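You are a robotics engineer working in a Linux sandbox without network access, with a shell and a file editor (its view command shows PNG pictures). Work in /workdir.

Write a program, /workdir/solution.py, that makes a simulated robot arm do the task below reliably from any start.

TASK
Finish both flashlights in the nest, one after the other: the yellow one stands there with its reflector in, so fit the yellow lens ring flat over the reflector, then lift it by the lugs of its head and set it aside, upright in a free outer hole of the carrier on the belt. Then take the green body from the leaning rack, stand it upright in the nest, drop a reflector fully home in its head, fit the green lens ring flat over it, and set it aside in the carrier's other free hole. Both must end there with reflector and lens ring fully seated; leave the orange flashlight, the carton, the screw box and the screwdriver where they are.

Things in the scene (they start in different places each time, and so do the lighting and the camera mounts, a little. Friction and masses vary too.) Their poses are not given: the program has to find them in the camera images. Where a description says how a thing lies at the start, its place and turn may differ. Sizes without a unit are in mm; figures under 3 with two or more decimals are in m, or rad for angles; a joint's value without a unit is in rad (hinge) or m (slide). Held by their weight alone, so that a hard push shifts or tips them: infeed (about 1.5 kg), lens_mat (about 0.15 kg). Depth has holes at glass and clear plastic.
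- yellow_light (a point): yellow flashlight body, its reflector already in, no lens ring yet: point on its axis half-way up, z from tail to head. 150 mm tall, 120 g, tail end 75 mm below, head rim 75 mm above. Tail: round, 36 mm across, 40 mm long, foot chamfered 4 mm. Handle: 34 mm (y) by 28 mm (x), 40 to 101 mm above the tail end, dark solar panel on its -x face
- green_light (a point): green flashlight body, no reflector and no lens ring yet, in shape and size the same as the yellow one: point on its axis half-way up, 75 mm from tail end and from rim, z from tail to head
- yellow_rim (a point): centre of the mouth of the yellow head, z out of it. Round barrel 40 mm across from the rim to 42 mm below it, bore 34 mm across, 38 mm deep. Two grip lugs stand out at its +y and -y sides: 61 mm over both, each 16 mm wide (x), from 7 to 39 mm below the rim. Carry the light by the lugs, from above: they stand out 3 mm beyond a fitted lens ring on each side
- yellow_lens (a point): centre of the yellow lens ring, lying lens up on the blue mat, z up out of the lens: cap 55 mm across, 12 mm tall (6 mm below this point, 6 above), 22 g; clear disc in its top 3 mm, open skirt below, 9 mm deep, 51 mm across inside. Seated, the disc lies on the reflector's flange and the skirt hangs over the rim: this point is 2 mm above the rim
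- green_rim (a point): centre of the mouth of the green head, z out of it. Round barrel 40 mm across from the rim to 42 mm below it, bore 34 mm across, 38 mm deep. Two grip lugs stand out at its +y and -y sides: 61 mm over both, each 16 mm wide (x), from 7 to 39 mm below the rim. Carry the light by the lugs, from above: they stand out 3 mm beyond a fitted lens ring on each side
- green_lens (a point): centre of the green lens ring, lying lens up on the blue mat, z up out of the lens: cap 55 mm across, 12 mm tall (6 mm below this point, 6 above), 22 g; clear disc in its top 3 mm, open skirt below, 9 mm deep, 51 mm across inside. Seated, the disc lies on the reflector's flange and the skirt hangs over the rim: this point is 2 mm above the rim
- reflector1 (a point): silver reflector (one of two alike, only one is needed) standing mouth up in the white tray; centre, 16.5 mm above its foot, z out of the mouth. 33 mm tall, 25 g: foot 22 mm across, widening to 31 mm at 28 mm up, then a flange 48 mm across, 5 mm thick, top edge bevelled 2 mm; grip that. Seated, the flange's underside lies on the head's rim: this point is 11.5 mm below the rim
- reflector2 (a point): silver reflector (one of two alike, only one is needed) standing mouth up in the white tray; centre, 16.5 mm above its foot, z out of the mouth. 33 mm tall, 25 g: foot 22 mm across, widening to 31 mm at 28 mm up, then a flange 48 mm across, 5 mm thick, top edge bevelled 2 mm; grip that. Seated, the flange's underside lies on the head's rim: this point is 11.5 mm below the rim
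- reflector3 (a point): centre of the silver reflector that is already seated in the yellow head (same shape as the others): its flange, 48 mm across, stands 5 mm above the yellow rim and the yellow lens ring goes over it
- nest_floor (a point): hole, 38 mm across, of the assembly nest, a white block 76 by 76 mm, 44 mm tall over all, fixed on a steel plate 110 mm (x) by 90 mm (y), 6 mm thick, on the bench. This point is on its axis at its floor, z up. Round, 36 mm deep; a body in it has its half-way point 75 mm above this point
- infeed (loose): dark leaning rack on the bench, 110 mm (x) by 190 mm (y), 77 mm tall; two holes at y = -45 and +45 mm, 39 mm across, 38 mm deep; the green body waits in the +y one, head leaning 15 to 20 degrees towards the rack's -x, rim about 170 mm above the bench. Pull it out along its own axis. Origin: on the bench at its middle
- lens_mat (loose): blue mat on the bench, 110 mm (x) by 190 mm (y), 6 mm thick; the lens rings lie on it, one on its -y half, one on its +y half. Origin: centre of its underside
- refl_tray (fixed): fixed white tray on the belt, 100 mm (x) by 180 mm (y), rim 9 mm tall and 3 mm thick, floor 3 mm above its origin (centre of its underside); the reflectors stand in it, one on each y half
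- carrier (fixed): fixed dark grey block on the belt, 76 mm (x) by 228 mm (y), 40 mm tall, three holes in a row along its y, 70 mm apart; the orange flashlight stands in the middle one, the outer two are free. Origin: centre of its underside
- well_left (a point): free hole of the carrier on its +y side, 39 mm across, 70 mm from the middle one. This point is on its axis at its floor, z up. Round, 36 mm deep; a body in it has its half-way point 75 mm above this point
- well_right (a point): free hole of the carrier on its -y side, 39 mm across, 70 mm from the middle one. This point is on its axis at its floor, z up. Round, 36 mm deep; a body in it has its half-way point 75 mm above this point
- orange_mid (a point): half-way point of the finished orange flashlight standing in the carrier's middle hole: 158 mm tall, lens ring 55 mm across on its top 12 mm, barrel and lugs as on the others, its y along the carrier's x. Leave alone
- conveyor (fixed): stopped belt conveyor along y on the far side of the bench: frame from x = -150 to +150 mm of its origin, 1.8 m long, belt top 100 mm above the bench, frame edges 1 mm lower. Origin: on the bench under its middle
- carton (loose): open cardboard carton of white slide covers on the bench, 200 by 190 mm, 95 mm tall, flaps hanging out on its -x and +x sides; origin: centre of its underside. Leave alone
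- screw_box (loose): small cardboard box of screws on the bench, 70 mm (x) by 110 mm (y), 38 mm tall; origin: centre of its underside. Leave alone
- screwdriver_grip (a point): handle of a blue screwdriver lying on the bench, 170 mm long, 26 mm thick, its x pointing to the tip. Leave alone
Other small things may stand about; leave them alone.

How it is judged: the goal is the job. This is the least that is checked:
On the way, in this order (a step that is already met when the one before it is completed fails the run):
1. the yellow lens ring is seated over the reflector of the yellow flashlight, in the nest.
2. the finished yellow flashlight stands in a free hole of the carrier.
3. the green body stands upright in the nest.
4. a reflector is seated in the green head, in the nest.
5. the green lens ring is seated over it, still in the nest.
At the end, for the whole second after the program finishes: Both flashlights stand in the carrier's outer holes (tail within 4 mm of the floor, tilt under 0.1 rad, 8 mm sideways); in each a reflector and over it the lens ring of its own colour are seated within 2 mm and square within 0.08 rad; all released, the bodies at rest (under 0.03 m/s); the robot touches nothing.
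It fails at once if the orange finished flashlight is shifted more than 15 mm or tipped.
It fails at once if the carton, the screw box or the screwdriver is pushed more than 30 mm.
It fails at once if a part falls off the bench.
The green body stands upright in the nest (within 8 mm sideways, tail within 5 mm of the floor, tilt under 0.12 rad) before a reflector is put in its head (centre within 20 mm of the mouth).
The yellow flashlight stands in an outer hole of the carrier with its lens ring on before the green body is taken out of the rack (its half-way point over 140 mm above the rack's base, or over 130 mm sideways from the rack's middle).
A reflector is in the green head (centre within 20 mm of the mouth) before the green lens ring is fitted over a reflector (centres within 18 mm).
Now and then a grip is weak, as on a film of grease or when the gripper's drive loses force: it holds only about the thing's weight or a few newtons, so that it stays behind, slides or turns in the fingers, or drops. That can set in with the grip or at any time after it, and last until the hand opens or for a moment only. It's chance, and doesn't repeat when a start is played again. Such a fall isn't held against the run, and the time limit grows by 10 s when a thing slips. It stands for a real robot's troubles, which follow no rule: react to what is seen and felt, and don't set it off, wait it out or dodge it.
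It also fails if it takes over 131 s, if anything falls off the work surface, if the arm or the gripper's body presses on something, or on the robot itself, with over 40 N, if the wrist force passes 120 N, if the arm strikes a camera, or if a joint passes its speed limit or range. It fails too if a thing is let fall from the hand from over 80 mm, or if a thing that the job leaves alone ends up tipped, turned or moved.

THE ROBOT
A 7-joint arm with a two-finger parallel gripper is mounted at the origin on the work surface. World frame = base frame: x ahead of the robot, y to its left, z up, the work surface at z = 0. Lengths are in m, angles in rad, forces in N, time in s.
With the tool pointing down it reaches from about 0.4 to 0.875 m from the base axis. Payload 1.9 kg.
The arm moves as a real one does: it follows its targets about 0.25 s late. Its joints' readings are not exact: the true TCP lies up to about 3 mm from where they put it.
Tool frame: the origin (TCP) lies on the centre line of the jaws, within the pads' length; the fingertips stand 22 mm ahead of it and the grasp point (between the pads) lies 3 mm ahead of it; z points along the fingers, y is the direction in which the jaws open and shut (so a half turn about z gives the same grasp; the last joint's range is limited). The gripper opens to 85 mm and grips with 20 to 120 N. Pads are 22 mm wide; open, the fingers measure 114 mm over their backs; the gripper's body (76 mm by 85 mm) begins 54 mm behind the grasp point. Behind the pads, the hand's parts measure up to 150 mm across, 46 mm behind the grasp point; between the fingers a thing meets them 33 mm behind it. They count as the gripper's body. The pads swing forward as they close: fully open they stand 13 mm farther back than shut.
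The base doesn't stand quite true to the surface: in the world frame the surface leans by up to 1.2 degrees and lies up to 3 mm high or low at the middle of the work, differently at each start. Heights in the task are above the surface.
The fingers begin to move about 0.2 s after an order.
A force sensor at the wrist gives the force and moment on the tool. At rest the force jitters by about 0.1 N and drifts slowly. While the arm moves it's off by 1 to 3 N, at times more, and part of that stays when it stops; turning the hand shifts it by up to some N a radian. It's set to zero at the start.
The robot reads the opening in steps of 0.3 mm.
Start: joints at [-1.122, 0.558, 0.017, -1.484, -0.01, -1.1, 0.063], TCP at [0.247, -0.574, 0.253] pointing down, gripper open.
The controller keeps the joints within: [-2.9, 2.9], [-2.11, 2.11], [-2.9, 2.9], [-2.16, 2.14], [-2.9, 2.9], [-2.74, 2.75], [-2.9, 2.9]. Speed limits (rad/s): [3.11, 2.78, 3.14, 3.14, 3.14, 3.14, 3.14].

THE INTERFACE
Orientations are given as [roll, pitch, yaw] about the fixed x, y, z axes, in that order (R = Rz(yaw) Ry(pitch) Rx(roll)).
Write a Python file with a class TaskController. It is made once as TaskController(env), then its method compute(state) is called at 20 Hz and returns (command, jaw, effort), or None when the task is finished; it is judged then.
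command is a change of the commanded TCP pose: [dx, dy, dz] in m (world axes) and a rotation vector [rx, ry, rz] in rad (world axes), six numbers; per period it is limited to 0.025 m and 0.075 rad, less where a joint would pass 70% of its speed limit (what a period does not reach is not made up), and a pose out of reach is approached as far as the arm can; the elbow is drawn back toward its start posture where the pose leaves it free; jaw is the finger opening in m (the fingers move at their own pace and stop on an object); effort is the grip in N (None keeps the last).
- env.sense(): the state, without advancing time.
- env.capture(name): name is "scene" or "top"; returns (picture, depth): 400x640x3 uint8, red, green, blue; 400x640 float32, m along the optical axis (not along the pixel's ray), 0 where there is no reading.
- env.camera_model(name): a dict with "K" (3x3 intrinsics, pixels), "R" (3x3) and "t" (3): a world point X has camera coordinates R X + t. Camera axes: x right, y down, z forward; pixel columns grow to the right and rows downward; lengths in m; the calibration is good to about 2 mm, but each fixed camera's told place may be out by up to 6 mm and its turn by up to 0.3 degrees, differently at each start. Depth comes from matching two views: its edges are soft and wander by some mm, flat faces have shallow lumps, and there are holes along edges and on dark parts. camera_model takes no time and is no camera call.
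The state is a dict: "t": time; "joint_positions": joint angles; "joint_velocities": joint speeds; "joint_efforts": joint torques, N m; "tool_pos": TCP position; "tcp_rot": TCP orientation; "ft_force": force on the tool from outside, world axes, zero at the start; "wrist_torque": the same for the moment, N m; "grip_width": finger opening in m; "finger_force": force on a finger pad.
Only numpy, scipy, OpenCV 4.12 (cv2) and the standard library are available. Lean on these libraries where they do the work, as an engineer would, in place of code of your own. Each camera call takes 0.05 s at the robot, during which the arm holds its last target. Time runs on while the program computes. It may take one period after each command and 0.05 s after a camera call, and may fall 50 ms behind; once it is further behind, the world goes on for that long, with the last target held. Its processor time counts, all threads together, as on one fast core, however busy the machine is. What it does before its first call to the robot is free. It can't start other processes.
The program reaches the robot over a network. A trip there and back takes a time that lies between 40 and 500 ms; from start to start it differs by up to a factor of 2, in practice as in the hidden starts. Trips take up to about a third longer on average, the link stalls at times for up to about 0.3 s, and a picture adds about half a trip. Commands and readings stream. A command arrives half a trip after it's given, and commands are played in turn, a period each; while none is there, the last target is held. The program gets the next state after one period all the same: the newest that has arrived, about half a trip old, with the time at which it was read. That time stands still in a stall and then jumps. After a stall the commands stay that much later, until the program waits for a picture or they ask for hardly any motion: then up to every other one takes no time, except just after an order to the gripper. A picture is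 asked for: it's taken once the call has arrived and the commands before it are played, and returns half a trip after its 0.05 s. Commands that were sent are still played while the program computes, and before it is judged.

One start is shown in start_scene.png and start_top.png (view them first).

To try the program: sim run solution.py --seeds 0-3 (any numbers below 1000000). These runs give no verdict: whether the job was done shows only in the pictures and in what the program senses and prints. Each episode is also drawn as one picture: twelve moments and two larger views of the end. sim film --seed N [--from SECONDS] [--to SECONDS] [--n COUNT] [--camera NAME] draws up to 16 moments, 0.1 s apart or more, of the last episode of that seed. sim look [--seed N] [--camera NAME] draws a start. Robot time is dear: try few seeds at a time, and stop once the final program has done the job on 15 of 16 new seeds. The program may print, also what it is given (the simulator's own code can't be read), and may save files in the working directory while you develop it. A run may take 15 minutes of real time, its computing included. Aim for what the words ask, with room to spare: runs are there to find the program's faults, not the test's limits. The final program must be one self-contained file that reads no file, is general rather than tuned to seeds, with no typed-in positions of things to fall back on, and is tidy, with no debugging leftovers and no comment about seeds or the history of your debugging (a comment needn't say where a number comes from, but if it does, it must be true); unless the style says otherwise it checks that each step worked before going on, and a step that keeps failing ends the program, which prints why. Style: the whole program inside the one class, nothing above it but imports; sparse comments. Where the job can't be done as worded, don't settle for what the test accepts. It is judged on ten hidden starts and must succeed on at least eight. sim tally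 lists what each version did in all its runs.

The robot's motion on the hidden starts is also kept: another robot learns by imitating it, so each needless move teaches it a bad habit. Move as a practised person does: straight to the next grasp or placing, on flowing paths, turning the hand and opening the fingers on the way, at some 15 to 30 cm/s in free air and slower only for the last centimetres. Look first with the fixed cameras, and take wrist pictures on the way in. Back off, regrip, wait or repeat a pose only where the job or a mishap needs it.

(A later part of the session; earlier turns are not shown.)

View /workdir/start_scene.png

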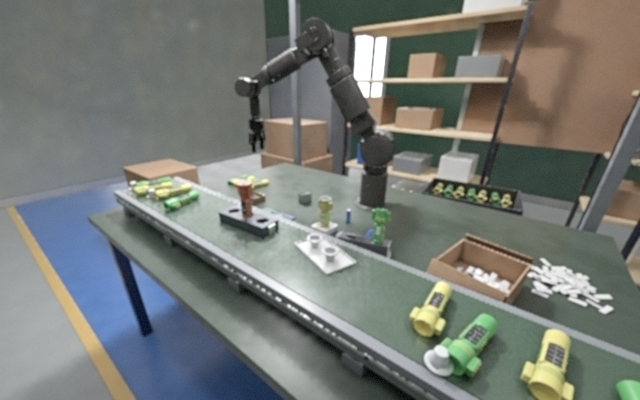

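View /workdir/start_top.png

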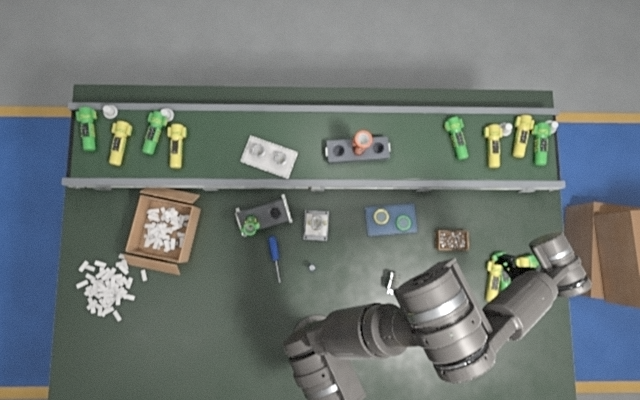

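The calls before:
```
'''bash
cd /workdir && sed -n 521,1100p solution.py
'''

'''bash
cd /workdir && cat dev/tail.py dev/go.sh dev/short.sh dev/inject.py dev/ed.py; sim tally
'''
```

```text
                d = things[j] - (hands @ self.grip @ [0, 0, height, 1])[i, :3]
                room = np.minimum(room, np.maximum(np.hypot(d[:, 0], d[:, 1]) - radius, -d[:, 2]))
        gaps = np.full(offset.shape[:2], 0.05)
        gaps[i, j] = room - np.broadcast_to(wanted, len(hands))[i]
        return gaps.min(0)

    # ---------------------------------------------------------------- hand and eye

    def drift(self, p):
        """Where the hand is seen less where the joints put it: a rigid error plus a local one, fitted to all sightings."""
        def kernel(a, b):
            lever_a, lever_b = (np.cross(np.eye(3), x - [0.5, 0, 0.1]) for x in (a, b))
            local = 0.0013 ** 2 * np.exp(-np.sum((a - b) ** 2) / (2 * 0.25 ** 2))
            return (0.005 ** 2 + local) * np.eye(3) + 0.0025 ** 2 * lever_a @ lever_b.T
        K = np.block([[kernel(a.p, b.p) + (a is b) * a.cov for b in self.sightings] for a in self.sightings])
        return np.hstack([kernel(p, s.p) for s in self.sightings]) @ np.linalg.solve(K, np.hstack([s.drift for s in self.sightings]))

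    def to_bench(self, T):
        T = self.to_bench_frame @ T
        return self.shifted(T, self.drift(T[:3, 3]))

    def to_robot(self, T):
        return np.linalg.inv(self.to_bench_frame) @ self.shifted(T, -self.drift(T[:3, 3]))

    def sight_hand(self, view):
        told = self.to_bench_frame @ self.reported()
        T = self.fit(self.to_bench(self.reported()), [(view, 'hand', 'depth')], [0.006] * 3 + [0] * 3, reaches=(4, 3, 2)).T
        f = self.fit(T, [(view, 'hand', 'depth'), (view, 'hand', 'any')], [0.004] * 3 + [0] * 3, reaches=(2, 1.5, 1.25))
        self.note('hand', (f.T - told)[:3, 3] * 1e3, 'was', self.drift(told[:3, 3]) * 1e3, f.quality)
        if f.quality[0] > 0.6:
            self.sightings.append(NS(p=self.apply(told, [0, 0, -0.16]), drift=(f.T - told)[:3, 3], cov=np.diag([0.001, 0.001, 0.0015]) ** 2))

    def sight_load(self, view):
        """Measure how the body hangs in the fingers."""
        hand = self.to_bench(self.reported())
        taken, cues = hand @ self.grip, [(view, 'hanging', 'depth'), (view, 'hanging', 'any')]
        T = self.fit(taken, cues, [0.0012, 0.0008, 0.001, 0.007, 0.07, 0.02], pivot=(0, 0, 0.129)).T
        slipped = self.find_slip(view, taken)
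        if slipped is not None:
            slipped = self.fit(slipped, cues, [0.002, 0.001, 0.003, 0.005, 0.1, 0.02], pivot=(0, 0, 0.129)).T
            if np.linalg.norm((slipped - T)[:3, 3]) > 0.004:
                print(f'The {self.held} body has moved in the fingers.')
                T = slipped
        self.note('load', (T - taken)[:3, 3] * 1e3)
        self.grip = np.linalg.inv(hand) @ T

    def find_slip(self, view, T):
        """The pose of a body that has slid or swung between the pads, or None if it hangs as it was taken."""
        heights, options = np.arange(-0.012, 0.1, 0.003), []
        front = (view.eye - T[:3, 3]) * [1, 1, 0]
        front /= np.linalg.norm(front)
        skin = np.array([0.016 * front] + [0.012 * (front + k * np.cross(front, self.UP)) for k in (-1, 1)])
        weight = np.where(heights > 0.002, 1, np.where(heights < -0.002, -1, 0))[:, None]
        for angle, slide in itertools.product(np.radians(np.arange(-27, 28, 3)), np.arange(0, 0.027, 0.003)):
            swing = self.pose([0, 0, 0.129], rot=Rotation.from_euler('y', angle).as_matrix())
            moved = T @ swing @ self.pose([0, 0, -0.129 - slide])
            uv, z = self.project(view, (moved[:3, 3] + np.outer(heights, moved[:3, 2]))[:, None] + skin)
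            seen = ndimage.map_coordinates(view.depth, uv.T[::-1], order=0).T
            known = seen > z - 0.03
            score = np.sum(weight * known * (np.exp(-((seen - z) / 0.008) ** 2) - 0.5))
            options.append((score + 2.5 * (abs(angle) < 0.06 and slide < 0.004), angle, slide, moved))
        _, angle, slide, moved = max(options, key=lambda o: o[0])
        return None if abs(angle) < 0.06 and slide < 0.004 else moved

    def patch(self, view, shape, T):
        """The pixels where a shape should show and nothing stands in front of it, and the depth due there."""
        window, depth, _ = self.cast(view, self.shape[shape], T)
        mask, due = np.zeros(view.depth.shape, bool), np.zeros(view.depth.shape)
        mask[window], due[window] = view.near[window] > depth - 0.04, depth
        return mask, due[mask], mask.sum() / max(np.isfinite(depth).sum(), 1)

    def contents(self, view, T, colour):
        """What a head holds, or None if it is hidden. Glass has no depth; silver has no colour."""
        mouth, _, share = self.patch(view, 'mouth', T)
        if share < 0.7:
            return None
        silver = np.median(view.maps[colour][mouth]) < 0.11 * np.median(view.maps['bright'][mouth])
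        glass = np.mean(view.depth[mouth] == 0) > 0.5
        self.note('contents', view.name, colour, np.median(view.maps[colour][mouth]), np.median(view.maps['bright'][mouth]), np.mean(view.depth[mouth] == 0))
        return {part for part, there in (('reflector', silver), ('ring', glass)) if there}

    def verify(self, view, but=None):
        """Check the bodies that have been put down, as far as the scene camera sees them."""
        for colour, station in self.station.items():
            if colour == but or station == 'rack' or self.inspected.get(colour) == (station, self.fitted[colour]):
                continue
            T = self.where[colour]
            body, due, share = self.patch(view, 'standing', T)
            if share > 0.3 and np.mean(abs(view.depth[body] - due) < 0.015) < 0.3:
                raise self.Mishap(f'the {colour} body is not where it was put')
            contents = self.contents(view, T, colour)
            part = 'ring' if 'ring' in self.fitted[colour] else 'reflector'
            if contents is not None and part in self.fitted[colour] - contents:
                raise self.Mishap(f'the {colour} head lacks its {part}')

    def check_ring(self, top, scene, colour):
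        """A ring that rides on the reflector's flange stands too high: it counts as loose."""
        due = self.where[colour] @ self.pose([0, 0, 0.146])
        T = self.fit(due, [(top, 'lens', 'glass')], [0.01, 0.01, 0, 0, 0, 0]).T
        rim = self.within(top, due[2, 3] + 0.003, due[2, 3] + 0.035, T[:, 3], 0.026)
        height = np.median(top.X[rim][:, 2]) - due[2, 3] - 0.008 if rim.sum() > 10 else 0
        f = self.fit(T, [(top, 'lens', 'glass'), (scene, 'ring', 'any'), (scene, 'ring', 'depth')], [0.003, 0.003, 0.004, 0.1, 0.1, 0], pivot=(0, 0, 0.01))
        self.note('ringcheck', (T - due)[:2, 3] * 1e3, height * 1e3, (f.T - due)[:3, 3] * 1e3, np.degrees(self.tilt(f.T)), f.quality)
        if (height + (f.T - due)[2, 3]) / 2 > 0.003:
            self.fitted[colour].remove('ring')
            self.where[colour + ' ring'] = self.shifted(T, 0.005 * self.UP)

    def look(self, name):
        view = self.make_view(name, *self.env.capture(name))
        self.state = self.env.sense()
        return view

    def survey(self):
        shots = {name: self.env.capture(name) for name in ('top', 'scene')}
        told = {}
        for name, shot in shots.items():
            model = self.env.camera_model(name)
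            told[name] = self.pose(-model['R'].T @ model['t'], rot=model['R'].T)
            self.cams[name] = model['K'], told[name]
            self.cams[name] = model['K'], self.level(self.make_view(name, *shot)) @ told[name]
        top = self.make_view('top', *shots['top'])

        carrier, self.nest = self.find_carrier(top), self.find_nest(top)
        yellow = self.turn_lugs(top, self.nest, 'yellow')
        orange = carrier @ self.pose([0, 0, 0.004], np.pi / 2)
        self.wells = [carrier @ self.pose([0, y, 0.004], np.pi / 2) for y in (-0.07, 0.07)]

        for keys, reaches in ((['depth'], (4, 3, 2, 2)), (['depth', 'any'], (2, 1.5, 1.25))):
            scene = self.make_view('scene', *shots['scene'])
            shift = self.register(scene, [(orange, 'finished'), (yellow, 'loaded')], keys, reaches)
            self.cams['scene'] = scene.K, shift @ scene.E
        self.where, self.station = {'yellow': yellow}, {'yellow': 'nest'}
        self.find_loose(top, self.make_view('scene', *shots['scene']))

        a, b = (self.cams[n][1] @ np.linalg.inv(told[n]) for n in told)
        rot = Rotation.from_matrix([a[:3, :3], b[:3, :3]]).mean().as_matrix()
        middle = np.array([0.5, 0, 0])
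        self.to_bench_frame = self.pose(self.apply((a + b) / 2, middle) - rot @ middle, rot=rot)
        # The bench is known to lie within a few mm of the robot's z = 0 at the middle of the work.
        self.sightings = [NS(p=middle, drift=-self.apply(self.to_bench_frame, middle) * self.UP, cov=np.diag([1, 1, 0.003]) ** 2)]
        self.note('survey', {n: T[:3, 3] * 1e3 for n, T in self.where.items()}, np.degrees(self.heading(yellow)))

    def find_loose(self, top, scene):
        found = {f'reflector {k + 1}': T for k, T in enumerate(self.find_reflectors(top))}
        for colour in self.COLOURS:
            if 'ring' not in self.fitted[colour] and colour + ' ring' not in self.where:
                found[colour + ' ring'] = self.find_ring(top, colour)
        if 'green' not in self.where:
            found['green'] = self.find_green(top, scene)
            if found['green'] is not None:
                self.station['green'] = 'rack'
        self.where.update({name: T for name, T in found.items() if T is not None})
        self.map_obstacles(top)

    def map_obstacles(self, top):
        arm = cv2.dilate(np.uint8((top.X[..., 2] > 0.29) & (top.depth > 0)), np.ones((7, 7))) > 0
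        P = top.X[self.within(top, 0.014, 0.28, (0.5, 0), 0.7) & ~arm]
        P = P[(P[:, 2] < 0.18) | (np.linalg.norm(P[:, :2] - self.cmd[:2, 3], axis=1) > 0.1)]
        for name, T in self.where.items():
            x, y, z = self.apply(np.linalg.inv(T), P).T
            foot = 0.04 if self.kind(name) is self.BODY else -0.01
            P = P[(np.hypot(x, y) > (0.045 if foot > 0 else 0.036)) | (z < foot)]
        P = P[np.argsort(-P[:, 2])]
        cells = np.int64(P[:, :2] / 0.009 + 500)
        first = np.unique(cells[:, 0] * 1000 + cells[:, 1], return_index=True)[1]
        P, (i, j) = P[first], cells[first].T
        heights = np.zeros((1000, 1000), np.float32)
        heights[i, j] = P[:, 2]
        edge = P[:, 2] - cv2.erode(heights, np.ones((5, 5)))[i, j] > 0.02
        self.fixed = P[edge | ((i % 2 == 0) & (j % 2 == 0))]

    # ---------------------------------------------------------------- geometry

    @staticmethod
    def pose(p=(0, 0, 0), yaw=0.0, rot=None):
        T = np.eye(4)
        T[:3, :3] = Rotation.from_rotvec([0, 0, yaw]).as_matrix() if rot is None else rot
        T[:3, 3] = p
        return T

    @staticmethod
    def apply(T, P):
        return np.asarray(P) @ T[:3, :3].T + T[:3, 3]

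    @staticmethod
    def shifted(T, offset):
        T = T.copy()
        T[:3, 3] += offset
        return T

    @staticmethod
    def heading(T, axis=0):
        return np.arctan2(T[1, axis], T[0, axis])

    @staticmethod
    def tilt(T):
        return np.arccos(min(1.0, T[2, 2]))

    def turn_to(self, a, b):
        return Rotation.align_vectors([b], [a])[0].as_matrix()

    @staticmethod
    def solid(points_mm):
        V = np.array(points_mm, float) / 1000
        return NS(V=V, planes=np.unique(ConvexHull(V).equations.round(7), axis=0))

    def lathe(self, *profile, y=0):
        a = np.arange(24) * np.pi / 12
        return self.solid([(r * np.cos(b), y + r * np.sin(b), z) for r, z in profile for b in a])

    def box(self, *spans):
        return self.solid(list(itertools.product(*spans)))

    def make_models(self):
        lathe, box = self.lathe, self.box
        handle = self.solid([(i * x, j * y, z) for x, y in ((14, 13.5), (10.5, 17))
                             for i in (-1, 1) for j in (-1, 1) for z in (40, 101)])
        body = [lathe((14, 0), (18, 4), (18, 40)), handle,
                lathe((17, 101), (20, 108), (20, 150)), box((-8, 8), (-30.5, 30.5), (111, 143))]
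        flange = lathe((24, 150), (24, 153), (22, 155))
        self.shape = dict(
            body=body, standing=body, hanging=body, loaded=body + [flange], flange=[flange],
            mouth=[lathe((14, 154), (14, 155))], bore=[lathe((17, 149.9), (17, 150))],
            finished=body + [lathe((27.5, 146), (27.5, 158))],
            ring=[lathe((27.5, 0), (27.5, 12))],
            lens=[lathe((20, 9), (20, 12))],
            reflector=[lathe((11, 0), (15.5, 28)), lathe((24, 28), (24, 31), (22, 33))],
            block=[box((-38, 38), (-38, 38), (6, 44))],
            plate=[box((-55, 55), (-45, 45), (0, 6))],
            wells=[lathe((19.5, 39.9), (19.5, 40), y=y) for y in (-70, 70)],
            hand=[lathe((37.5, -146), (37.5, -103)), lathe((22, -170), (22, -146)), lathe((25, -246), (25, -170))])
        self.in_sight = dict(standing=(0.046, 1), loaded=(0.046, 0.145), finished=(0.046, 0.145), hanging=(-1, 0.11))

    def shows(self, shape, T, P):
        low, high = self.in_sight.get(shape, (-1, 1))
        along = (P - T[:3, 3]) @ T[:3, 2]
        return (along > low) & (along < high)

    # ---------------------------------------------------------------- pictures

    def make_view(self, name, picture, depth):
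        K, E = self.cams[name]
        du, dv = self.DEPTH_OFFSET
        v, u = np.indices(depth.shape, np.float32)
        rays = cv2.transform(cv2.merge([u + du, v + dv]), E[:3, :3] @ np.linalg.inv(K))
        rgb = np.float32(picture)
        r, g, b = cv2.split(rgb)
        grey = (r + g + b) / 3
        glass = cv2.morphologyEx(np.float32(depth == 0), cv2.MORPH_OPEN, np.ones((3, 3)))
        glass = cv2.remap(cv2.GaussianBlur(100 * glass, (0, 0), 0.7), u - du, v - dv, cv2.INTER_LINEAR)
        maps = dict(bright=grey, dark=-grey, any=rgb, glass=glass,
                    yellow=np.minimum(r, g) - b, green=g - np.maximum(r, b), orange=r - g)
        return NS(name=name, K=K, E=E, eye=E[:3, 3], rays=rays, depth=depth, maps=maps, rgb=rgb,
                  near=cv2.erode(np.where(depth > 0, depth, np.float32(9)), np.ones((3, 3))),
                  X=np.float32(E[:3, 3]) + rays * depth[..., None])

    @staticmethod
    def project(view, P):
        c = (P - view.eye) @ view.E[:3, :3]
        return (c @ view.K.T)[..., :2] / c[..., 2:], c[..., 2]

    def level(self, view):
        """The correction that puts the bench at z = 0 and the belt 100 mm above it."""
        x, y, z = np.moveaxis(view.X[::2, ::2], -1, 0)
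        z = z - self.BELT * (z > self.BELT / 2)
        ok = (view.depth[::2, ::2] > 0) & (abs(z) < 0.035) & (x > 0.15) & (x < 0.85) & (abs(y) < 0.6)
        ok &= view.maps['green'][::2, ::2] > 2
        c = self.robust_solve(np.c_[x[ok] - 0.5, y[ok], np.ones(ok.sum())], z[ok])
        rot = self.turn_to([-c[0], -c[1], 1], self.UP)
        return self.pose([0.5, 0, 0] - rot @ [0.5, 0, c[2]], rot=rot)

    def outline(self, view, shape, T):
< truncated lines 273-278 >
...xHull(np.float32(uv), returnPoints=False)[:, 0]
            V, uv = V[np.r_[i, i[0]]], uv[np.r_[i, i[0]]]
            step = np.diff(uv, axis=0)
            length = np.hypot(*step.T) + 1e-9
            hulls.append((V, uv[:-1], np.c_[step[:, 1], -step[:, 0]] / length[:, None], np.r_[0, np.cumsum(length)]))
        points, normals = [], []
        for k, (V, _, n, arc) in enumerate(hulls):
            s = np.arange(0.5, arc[-1], 1.0)
            P = np.column_stack([np.interp(s, arc, c) for c in V.T])
            uv = self.project(view, P)[0]
            free = np.ones(len(s), bool)
            for j, (_, corner, m, _) in enumerate(hulls):
                if j != k:
                    free &= (uv @ m.T - (corner * m).sum(1)).max(1) > 0.0
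            points.append(P[free])
            normals.append(n[np.searchsorted(arc, s[free]) - 1])
        P, n = np.vstack(points), np.vstack(normals)
        uv, z = self.project(view, P)
        near = ndimage.map_coordinates(view.near, uv.T[::-1], order=0, cval=0)
        seen = (near > z - 0.045) & self.shows(shape, T, P)
        return P[seen], uv[seen], n[seen], z[seen]

    def edge_rows(self, view, shape, T, key, reach):
        P, uv, n, z = self.outline(view, shape, T)
        if len(P) < 4:
            return np.zeros((0, 3)), np.zeros((0, 3)), np.zeros(0), np.zeros(0), 0.0
        s = np.arange(-reach - 0.75, reach + 0.8, 0.25)
        profile = 0
        for side in (-0.7, 0, 0.7):
            grid = np.float32((uv + side * n[:, ::-1] * [1, -1])[:, None] + s[:, None] * n[:, None])
            profile = profile + cv2.remap(view.maps[key], grid[..., 0], grid[..., 1], cv2.INTER_CUBIC) / 3
        slope = profile[:, :-4] - profile[:, 4:]
        slope = np.sqrt((slope ** 2).mean(2)) if slope.ndim == 3 else slope
        s = s[2:-2]
        peak = (slope[:, 1:-1] > slope[:, :-2]) & (slope[:, 1:-1] >= slope[:, 2:])
        score = peak * slope[:, 1:-1] * np.exp(-0.5 * (s[1:-1] / reach) ** 2)
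        i, row = score.argmax(1) + 1, np.arange(len(P))
        a, b, c = (slope[row, i + d] for d in (-1, 0, 1))
        shift = s[i] + 0.125 * np.clip((a - c) / np.minimum(a - 2 * b + c, -1e-6), -1, 1)
        strength = np.clip((score.max(1) - 3) / 12, 0, 1)
        line = np.c_[n, -((uv - view.K[:2, 2]) * n).sum(1) / view.K[0, 0]] @ view.E[:3, :3].T
        quality = np.mean(strength * np.exp(-(shift / 0.9) ** 2))
        weight = strength / (1 + (shift / (0.4 * reach)) ** 2) ** 2
        pixel = z / view.K[0, 0]
        return P, line, shift * pixel, weight / (0.3 * pixel) ** 2 / (1 + len(P) / 12), quality

    def cast(self, view, parts, T):
        """Pixels that the parts cover, with the depth and surface normal expected there."""
        uv = self.project(view, self.apply(T, np.vstack([p.V for p in parts])))[0]
        size = view.depth.shape[::-1]
        lo, hi = np.clip(uv.min(0) - 1, 0, size).astype(int), np.clip(uv.max(0) + 3, 0, size).astype(int)
        window = np.s_[lo[1]:hi[1], lo[0]:hi[0]]
        rays = view.rays[window] @ T[:3, :3]
        eye = (view.eye - T[:3, 3]) @ T[:3, :3]
        depth, normal = np.full(rays.shape[:2], np.inf), np.zeros(rays.shape)
        for part in parts:
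            along = rays @ part.planes[:, :3].T
            t = -(part.planes[:, :3] @ eye + part.planes[:, 3]) / (along + 1e-12)
            entry = np.where(along < 0, t, -np.inf)
            first = entry.max(2)
            hit = (first < np.where(along < 0, np.inf, t).min(2)) & (first < depth)
            depth[hit], normal[hit] = first[hit], part.planes[entry.argmax(2)[hit], :3]
        return window, depth, normal @ T[:3, :3].T

    def depth_rows(self, view, shape, T, reach):
        window, depth, normal = self.cast(view, self.shape[shape], T)
        rays, seen = view.rays[window], view.depth[window]
        ok = ndimage.binary_erosion(np.isfinite(depth), np.ones((3, 3))) & (seen > 0)
        ok[ok] = self.shows(shape, T, view.eye + rays[ok] * depth[ok, None]) & (seen[ok] > depth[ok] - 0.04)
        rays, normal, depth, seen = rays[ok], normal[ok], depth[ok], seen[ok]
        facing = -(rays * normal).sum(1) / np.linalg.norm(rays, axis=1)
        gap = seen - depth
        weight = facing ** 2 / (1 + (gap / (0.003 * reach + 0.002)) ** 2) ** 2
        return (view.eye + rays * depth[:, None], normal, gap * (rays * normal).sum(1),
                weight / 0.0012 ** 2 / (8 + len(gap) / 2), np.mean(abs(gap) < 0.008) if len(gap) else 0.0)

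    def fit(self, T0, cues, sigma, pivot=(0, 0, 0), reaches=(3, 2, 1.5, 1.25, 1.25)):
        """Refine a pose on cues (view, shape, map name or 'depth'). sigma: prior spread, in the thing's own axes."""
        T, moved = T0.copy(), np.zeros(6)
        prior = np.diag(1 / (np.array(sigma, float) + 1e-6) ** 2)
        for reach in reaches:
            centre, rot = self.apply(T, pivot), T[:3, :3]
            H, g, quality = prior.copy(), -prior @ moved, []
            for view, shape, key in cues:
                P, n, gap, w, q = (self.depth_rows(view, shape, T, reach) if key == 'depth'
                                   else self.edge_rows(view, shape, T, key, reach))
                J = np.c_[n @ rot, np.cross(P - centre, n) @ rot]
                H += J.T @ (J * w[:, None])
                g += J.T @ (gap * w)
                quality.append(q)
            d = np.linalg.solve(H, g)
            moved += d
            T = T @ self.pose(pivot + d[:3], rot=Rotation.from_rotvec(d[3:]).as_matrix()) @ self.pose(-np.array(pivot))
        return NS(T=T, quality=np.array(quality), info=H - prior)

    # ---------------------------------------------------------------- finding things

    @staticmethod
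    def blobs(mask, least):
        _, labels, stats, _ = cv2.connectedComponentsWithStats(np.uint8(mask))
        return [labels == k for k, area in enumerate(stats[:, cv2.CC_STAT_AREA]) if k and area >= least]

    @staticmethod
    def at_height(view, mask, z):
        rays = view.rays[mask]
        return view.eye + rays * ((z - view.eye[2]) / rays[:, 2])[:, None]

    @staticmethod
    def within(view, low, high, centre=None, radius=0.0):
        x, y, z = np.moveaxis(view.X, -1, 0)
        mask = (view.depth > 0) & (z > low) & (z < high)
        if centre is None:
            return mask & (x > 0.2) & (x < 0.9) & (abs(y) < 0.55)
        return mask & (np.hypot(x - centre[0], y - centre[1]) < radius)

    def find_lenses(self, top):
        """Every clear disc: its centre, and how yellow and how green the ring round it is."""
        found = []
        for blob in self.blobs(top.maps['glass'] > 50, 50):
            if blob.sum() > 200:
                continue
            rim = (cv2.dilate(np.uint8(blob), np.ones((5, 5))) > 0) & ~blob & (top.depth > 0)
            if rim.sum() > 10:
                z = np.percentile(top.X[rim][:, 2], 75)
                found.append(NS(p=self.at_height(top, blob, z).mean(0), blob=blob,
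                                tint={c: top.maps[c][rim].mean() for c in self.COLOURS}))
        return found

    def find_ring(self, top, colour):
        """A ring of this colour that lies flat on something."""
        for lens in sorted(self.find_lenses(top), key=lambda f: -f.tint[colour]):
            around = self.within(top, -0.01, 0.3, lens.p, 0.045) & ~self.within(top, -0.01, 0.3, lens.p, 0.031)
            if max(lens.tint, key=lens.tint.get) != colour or not 0.35 < np.hypot(*lens.p[:2]) < 0.86 or not around.any():
                continue
            floor = np.percentile(top.X[around][:, 2], 60)
            if floor < 0.012:
                red, _, blue = top.rgb[around].T
                on_mat = np.mean(blue > 1.1 * red) > 0.4 or np.median(top.X[around][:, 2]) > 0.0045
                floor = 0.006 * on_mat
            if lens.p[2] - floor < 0.02:
                T = self.pose(self.at_height(top, lens.blob, floor + 0.012).mean(0) - 0.012 * self.UP)
                return self.fit(T, [(top, 'lens', 'glass')], [0.003, 0.003, 0, 0, 0, 0]).T
        return None

    def find_carrier(self, top):
        lenses = [f for f in self.find_lenses(top) if abs(f.p[2] - 0.26) < 0.02]
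        if not lenses:
            raise self.DeadEnd('the carrier is not in sight')
        centre = self.at_height(top, lenses[0].blob, 0.262).mean(0)
        deck = max(self.blobs(self.within(top, 0.13, 0.15, centre, 0.13), 1), key=np.sum)
        xy = top.X[deck][:, :2] - centre[:2]
        dx, dy = np.linalg.eigh(xy.T @ xy)[1][:, 1]
        T = self.pose([*centre[:2], self.BELT], np.arctan(-dx / dy))
        return self.fit(T, [(top, 'wells', 'dark')], [0.002, 0.002, 0, 0, 0, 0.05]).T

    def find_reflectors(self, top):
        """The reflectors that stand in the tray: round things of their height with the whitest floor about them."""
        found = []
        for blob in self.blobs(self.within(top, self.BELT + 0.02, self.BELT + 0.045), 70):
            P = self.at_height(top, ndimage.binary_fill_holes(blob), self.BELT + 0.034)
            centre = P.mean(0)
            floor = self.within(top, self.BELT - 0.01, self.BELT + 0.012, centre, 0.04)
            heights = top.X[..., 2][self.within(top, self.BELT, 0.2, centre, 0.021)]
            cup = top.X[..., 2][self.within(top, self.BELT, 0.2, centre, 0.007)]
            if not (0.02 < np.linalg.norm(P - centre, axis=1).max() < 0.033 and floor.sum() > 60 and len(cup)):
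                continue
            if abs(np.percentile(heights, 80) - self.BELT - 0.031) < 0.005 and np.median(cup) < self.BELT + 0.022:
                found.append((np.percentile(top.maps['bright'][floor] - 4 * abs(top.maps['green'][floor]), 60), centre))
        best = max(found, key=lambda f: f[0], default=None)
        return [self.pose([*c[:2], self.BELT + 0.003]) for _, c in found if np.linalg.norm(c - best[1]) < 0.16]

    def find_nest(self, top):
        """The floor of the nest's hole, found from the white block under the yellow flashlight."""
        best = None
        for blob in self.blobs(self.within(top, 0.135, 0.175), 70):
            centre = top.X[blob].mean(0)
            block = self.within(top, 0.034, 0.054, centre, 0.056)
            if blob.sum() < 350 and block.sum() > 120:
                score = np.median(top.maps['bright'][block])
                if best is None or score > best[0]:
                    best = score, centre, block
        if best is None:
            raise self.DeadEnd('the nest is not in sight')
        _, centre, block = best
        angle = np.radians(cv2.minAreaRect(top.X[block][:, :2].copy())[2])
        fits = [self.fit(self.pose([*centre[:2], 0], angle + turn), [(top, 'block', 'bright'), (top, 'plate', 'any')],
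                         [0.004, 0.004, 0, 0, 0, 0.1]) for turn in (0, np.pi / 2)]
        return self.pose(max(fits, key=lambda f: f.quality.sum()).T[:3, 3] + 0.008 * self.UP)

    def coverage(self, view, parts, T, corner, size):
        canvas = np.zeros((4 * size, 4 * size), np.uint8)
        for part in parts:
            uv = (self.project(view, self.apply(T, part.V))[0] - corner) * 4 + 1.5
            cv2.fillConvexPoly(canvas, cv2.convexHull(np.int32(uv * 16)), 255, shift=4)
        return cv2.resize(np.float32(canvas) / 255, (size, size), interpolation=cv2.INTER_AREA)

    def turn_lugs(self, top, T, colour):
        """Turn an upright body about its axis until its lugs match the colour and the relief seen from above."""
        size, turns, errors = 28, np.radians(np.arange(-90, 90, 4)), []
        corner = np.int32(self.project(top, self.apply(T, [0, 0, 0.132]))[0].round()) - size // 2
        window = np.s_[corner[1]:corner[1] + size, corner[0]:corner[0] + size]
        x, y, z = np.moveaxis(self.apply(np.linalg.inv(T), top.X[window]), -1, 0)
        head, read, seen = (z > 0.085) & (np.hypot(x, y) < 0.05), top.depth[window] > 0, top.maps[colour][window].ravel()
        cap = self.coverage(top, self.shape['flange'], T, corner, size)
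        for turn in turns:
            parts, turned = self.shape['body'], T @ self.pose(yaw=turn)
            upper = np.maximum(self.coverage(top, parts[2:], turned, corner, size), cap)
            paint = np.clip(self.coverage(top, parts, turned, corner, size) - cap, 0, 1)
            A = np.column_stack([cv2.GaussianBlur(m, (0, 0), 1.7).ravel() for m in (paint, cap, np.ones_like(cap))])
            errors.append(np.sum((A @ np.linalg.lstsq(A, seen, rcond=None)[0] - seen) ** 2) * np.sum((upper - head)[read] ** 2))
        return T @ self.pose(yaw=turns[np.argmin(errors)])

    def find_green(self, top, scene):
        """The green body in the rack; the slope of the rack's top tells which way it leans."""
        for blob in self.blobs(self.within(top, 0.1, 0.19) & (top.maps['green'] > 22), 50):
            centre = top.X[blob].mean(0)
            rack = self.blobs(self.within(top, 0.04, 0.085, centre, 0.17), 400)
            if not rack or centre[2] < 0.13:
                continue
            rack = ndimage.binary_erosion(max(rack, key=np.sum), iterations=2) & (top.maps['green'] < 10)
            A = np.c_[top.X[rack][:, :2] - centre[:2], np.ones(rack.sum())]
            slope = self.robust_solve(A, top.X[rack][:, 2])
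            if 0.15 < np.hypot(*slope[:2]) < 0.4:
                rot = Rotation.from_euler('ZY', [np.arctan2(slope[1], slope[0]), -np.radians(19)]).as_matrix()
                cues = [(top, 'standing', 'any'), (top, 'standing', 'green'), (top, 'bore', 'dark'),
                        (scene, 'standing', 'any'), (scene, 'standing', 'depth')]
                T = self.pose([*centre[:2], 0.153] - 0.131 * rot[:, 2], rot=rot)
                f = self.fit(T, cues, [0.006, 0.006, 0.0005, 0.015, 0.015, 0.07], pivot=(0, 0, 0.13))
                self.note('green', self.apply(f.T, [0, 0, .15]) * 1e3, np.degrees(self.tilt(f.T)), f.quality)
                if self.patch(top, 'mouth', f.T)[2] > 0.9:
                    return f.T
        return None

    @staticmethod
    def robust_solve(A, b):
        keep = np.ones(len(b), bool)
        for _ in range(8):
            x = np.linalg.lstsq(A[keep], b[keep], rcond=None)[0]
            keep = abs(b - A @ x) < 2.5 * (b - A @ x)[keep].std()
        return x

    def register(self, scene, anchors, keys, reaches):
        """The shift and turn in the bench plane that make the scene camera agree with the top one."""
        H, g = np.diag([0.02 ** -2, 0.02 ** -2, 0.004 ** -2]), np.zeros(3)
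        for T, shape in anchors:
            f = self.fit(T, [(scene, shape, key) for key in keys], [0.01, 0.01, 0, 0, 0, 0], reaches=reaches)
            info = T[:2, :2] @ f.info[:2, :2] @ T[:2, :2].T
            W = np.linalg.inv(np.linalg.inv(info + np.eye(2)) + 0.0007 ** 2 * np.eye(2)) * (f.quality[0] > 0.5)
            J = np.array([[1, 0, -T[1, 3]], [0, 1, T[0, 3] - 0.5]])
            H += J.T @ W @ J
            g += J.T @ W @ (T - f.T)[:2, 3]
        x, y, turn = np.linalg.solve(H, g)
        return self.pose([0.5 + x, y, 0], turn) @ self.pose([-0.5, 0, 0])
```

```text


import pickle, time
np.set_printoptions(precision=1, suppress=True, linewidth=200)
_Base = TaskController
class _Env:
    def __init__(s, env): s.env=env; s.shots=[]
    def sense(s): return s.env.sense()
    def camera_model(s,n): return s.env.camera_model(n)
    def capture(s,n):
        r=s.env.capture(n); s.shots.append(dict(name=n,shot=r,st=s.env.sense(),held=s.c.held,grip=None if s.c.grip is None else s.c.grip.copy(),where=dict(s.c.where),i=len(s.c.log))); return r
class TaskController(_Base):
    def __init__(s, env):
        e=_Env(env); e.c=s; s.log=[]; s.notes=[]; super().__init__(e)
    def note(s,*a):
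        a=[round(float(x),2) if isinstance(x,(float,np.floating)) else x for x in a]
        a=[(x*100).astype(int) if isinstance(x,np.ndarray) and x.size and x.min()>=0 and x.max()<=1 and k==len(a)-1 and a[0] in('hand','green') else x for k,x in enumerate(a)]
        t=' '.join(str(x) for x in a).replace('array','');s.notes.append((len(s.log),t)); print('%.1f'%s.state['t'],t)
    def compute(s,st):
        try: r=super().compute(st)
        except Exception:
            import traceback; traceback.print_exc(); r=None
        s.log.append((st,s.cmd,s.jaw,s.held))
        if r is None:
            m={n:s.env.camera_model(n) for n in('top','scene')}
            key='%04d'%(abs(m['top']['t'][0])*1e6%1e4)
            print('key',key)
            pickle.dump(dict(log=s.log,notes=s.notes,shots=s.env.shots,models=m,cams=s.cams,M=getattr(s,'to_bench_frame',None),sightings=[vars(x) for x in s.sightings],nest=getattr(s,'nest',None)),open('/workdir/data/run_%s.pkl'%key,'wb'))
        return r
cd /workdir; cat solution.py dev/tail.py > dev/rec.py; sim run dev/rec.py --seeds $1
bash /workdir/dev/go.sh $1 > /tmp/out_$1.txt 2>&1; grep -v -E "route|room|hand |contents|survey|placed.*True|picked|drawn|printed|[0-9] green \[" /tmp/out_$1.txt | sed -E 's/lower \[[^]]*\] \[[^]]*\]/lower/; s/ None$//; s/\(forces.*limit\)//' | grep -v -E "lower give \[0. 0. 0.\] F \[ ?-?0\.[0-9]? +-?0\.[0-9]? +-?0\.[0-9]? *\]"


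_Rec = TaskController
class TaskController(_Rec):
    PLAN = {}
    def __init__(s, env):
        super().__init__(env); s.n=0; s.was=None; s.k=0; s.open=0; s.cur=None
        key='%04d'%(abs(env.camera_model('top')['t'][0])*1e6%1e4); s.plan=dict(s.PLAN[key]); s.seen={}
    def compute(s,st):
        r=super().compute(st)
        if r is None: return r
        if s.held!=s.was:
            s.was=s.held; s.k=0; s.cur=None
            if s.held:
                nm=s.held.rstrip(' 12')+('+' if s.held in s.fitted and 'ring' in s.fitted[s.held] else ''); s.cur=s.plan.pop(nm,None)
                if s.cur and s.cur[0]=='off': s.grip[:2,3]+=s.cur[1]; print('INJECT offset',nm)
        s.k+=1
        if s.cur and s.cur[0]=='drop' and s.k==s.cur[1]: s.open=s.cur[2]; s.w=st['grip_width']; print('INJECT drop',s.held,st['t'])
        if s.open>0:
            s.open-=1; return r[0],s.w+.003,r[2]
        return r
class Ed:
    def __init__(s,f='/workdir/solution.py'): s.f=f; s.s=open(f).read()
    def rep(s,a,b):
        assert s.s.count(a)==1,(s.s.count(a),a); s.s=s.s.replace(a,b)
    def cut(s,a,b,new):
        assert s.s.count(a)==1,(s.s.count(a),a); i=s.s.index(a); j=s.s.index(b,i+1); s.s=s.s[:i]+new+s.s[j:]
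    def save(s): open(s.f,'w').write(s.s)
version 1, dev/cap.py: 4 runs, on seeds 0-3; peak wrist force 0 N, highest fall 0 mm, largest shift of a thing to be left alone 0 mm
version 2, dev/ex1.py: 1 runs, on seeds 1; peak wrist force 1 N, highest fall 0 mm, largest shift of a thing to be left alone 0 mm
version 3, dev/ex2.py: 1 runs, on seeds 1; peak wrist force 71 N, highest fall 0 mm, largest shift of a thing to be left alone 0 mm
version 4, dev/rec.py: 1 runs, on seeds 1; peak wrist force 74 N, highest fall 1 mm, largest shift of a thing to be left alone 6 mm
version 5, dev/rec.py: 4 runs, on seeds 0,2-4; peak wrist force 43 N, highest fall 0 mm, largest shift of a thing to be left alone 6 mm
version 6, dev/rec.py: 4 runs, on seeds 2-5; peak wrist force 48 N, highest fall 1 mm, largest shift of a thing to be left alone 6 mm
version 7, dev/rec.py: 8 runs, on seeds 6-13; peak wrist force 92 N, highest fall 3 mm, largest shift of a thing to be left alone 6 mm
version 8, dev/rec.py: 3 runs, on seeds 6-7,11; peak wrist force 66 N, highest fall 100 mm, largest shift of a thing to be left alone 5 mm
The program as it stands hasn't run.
```

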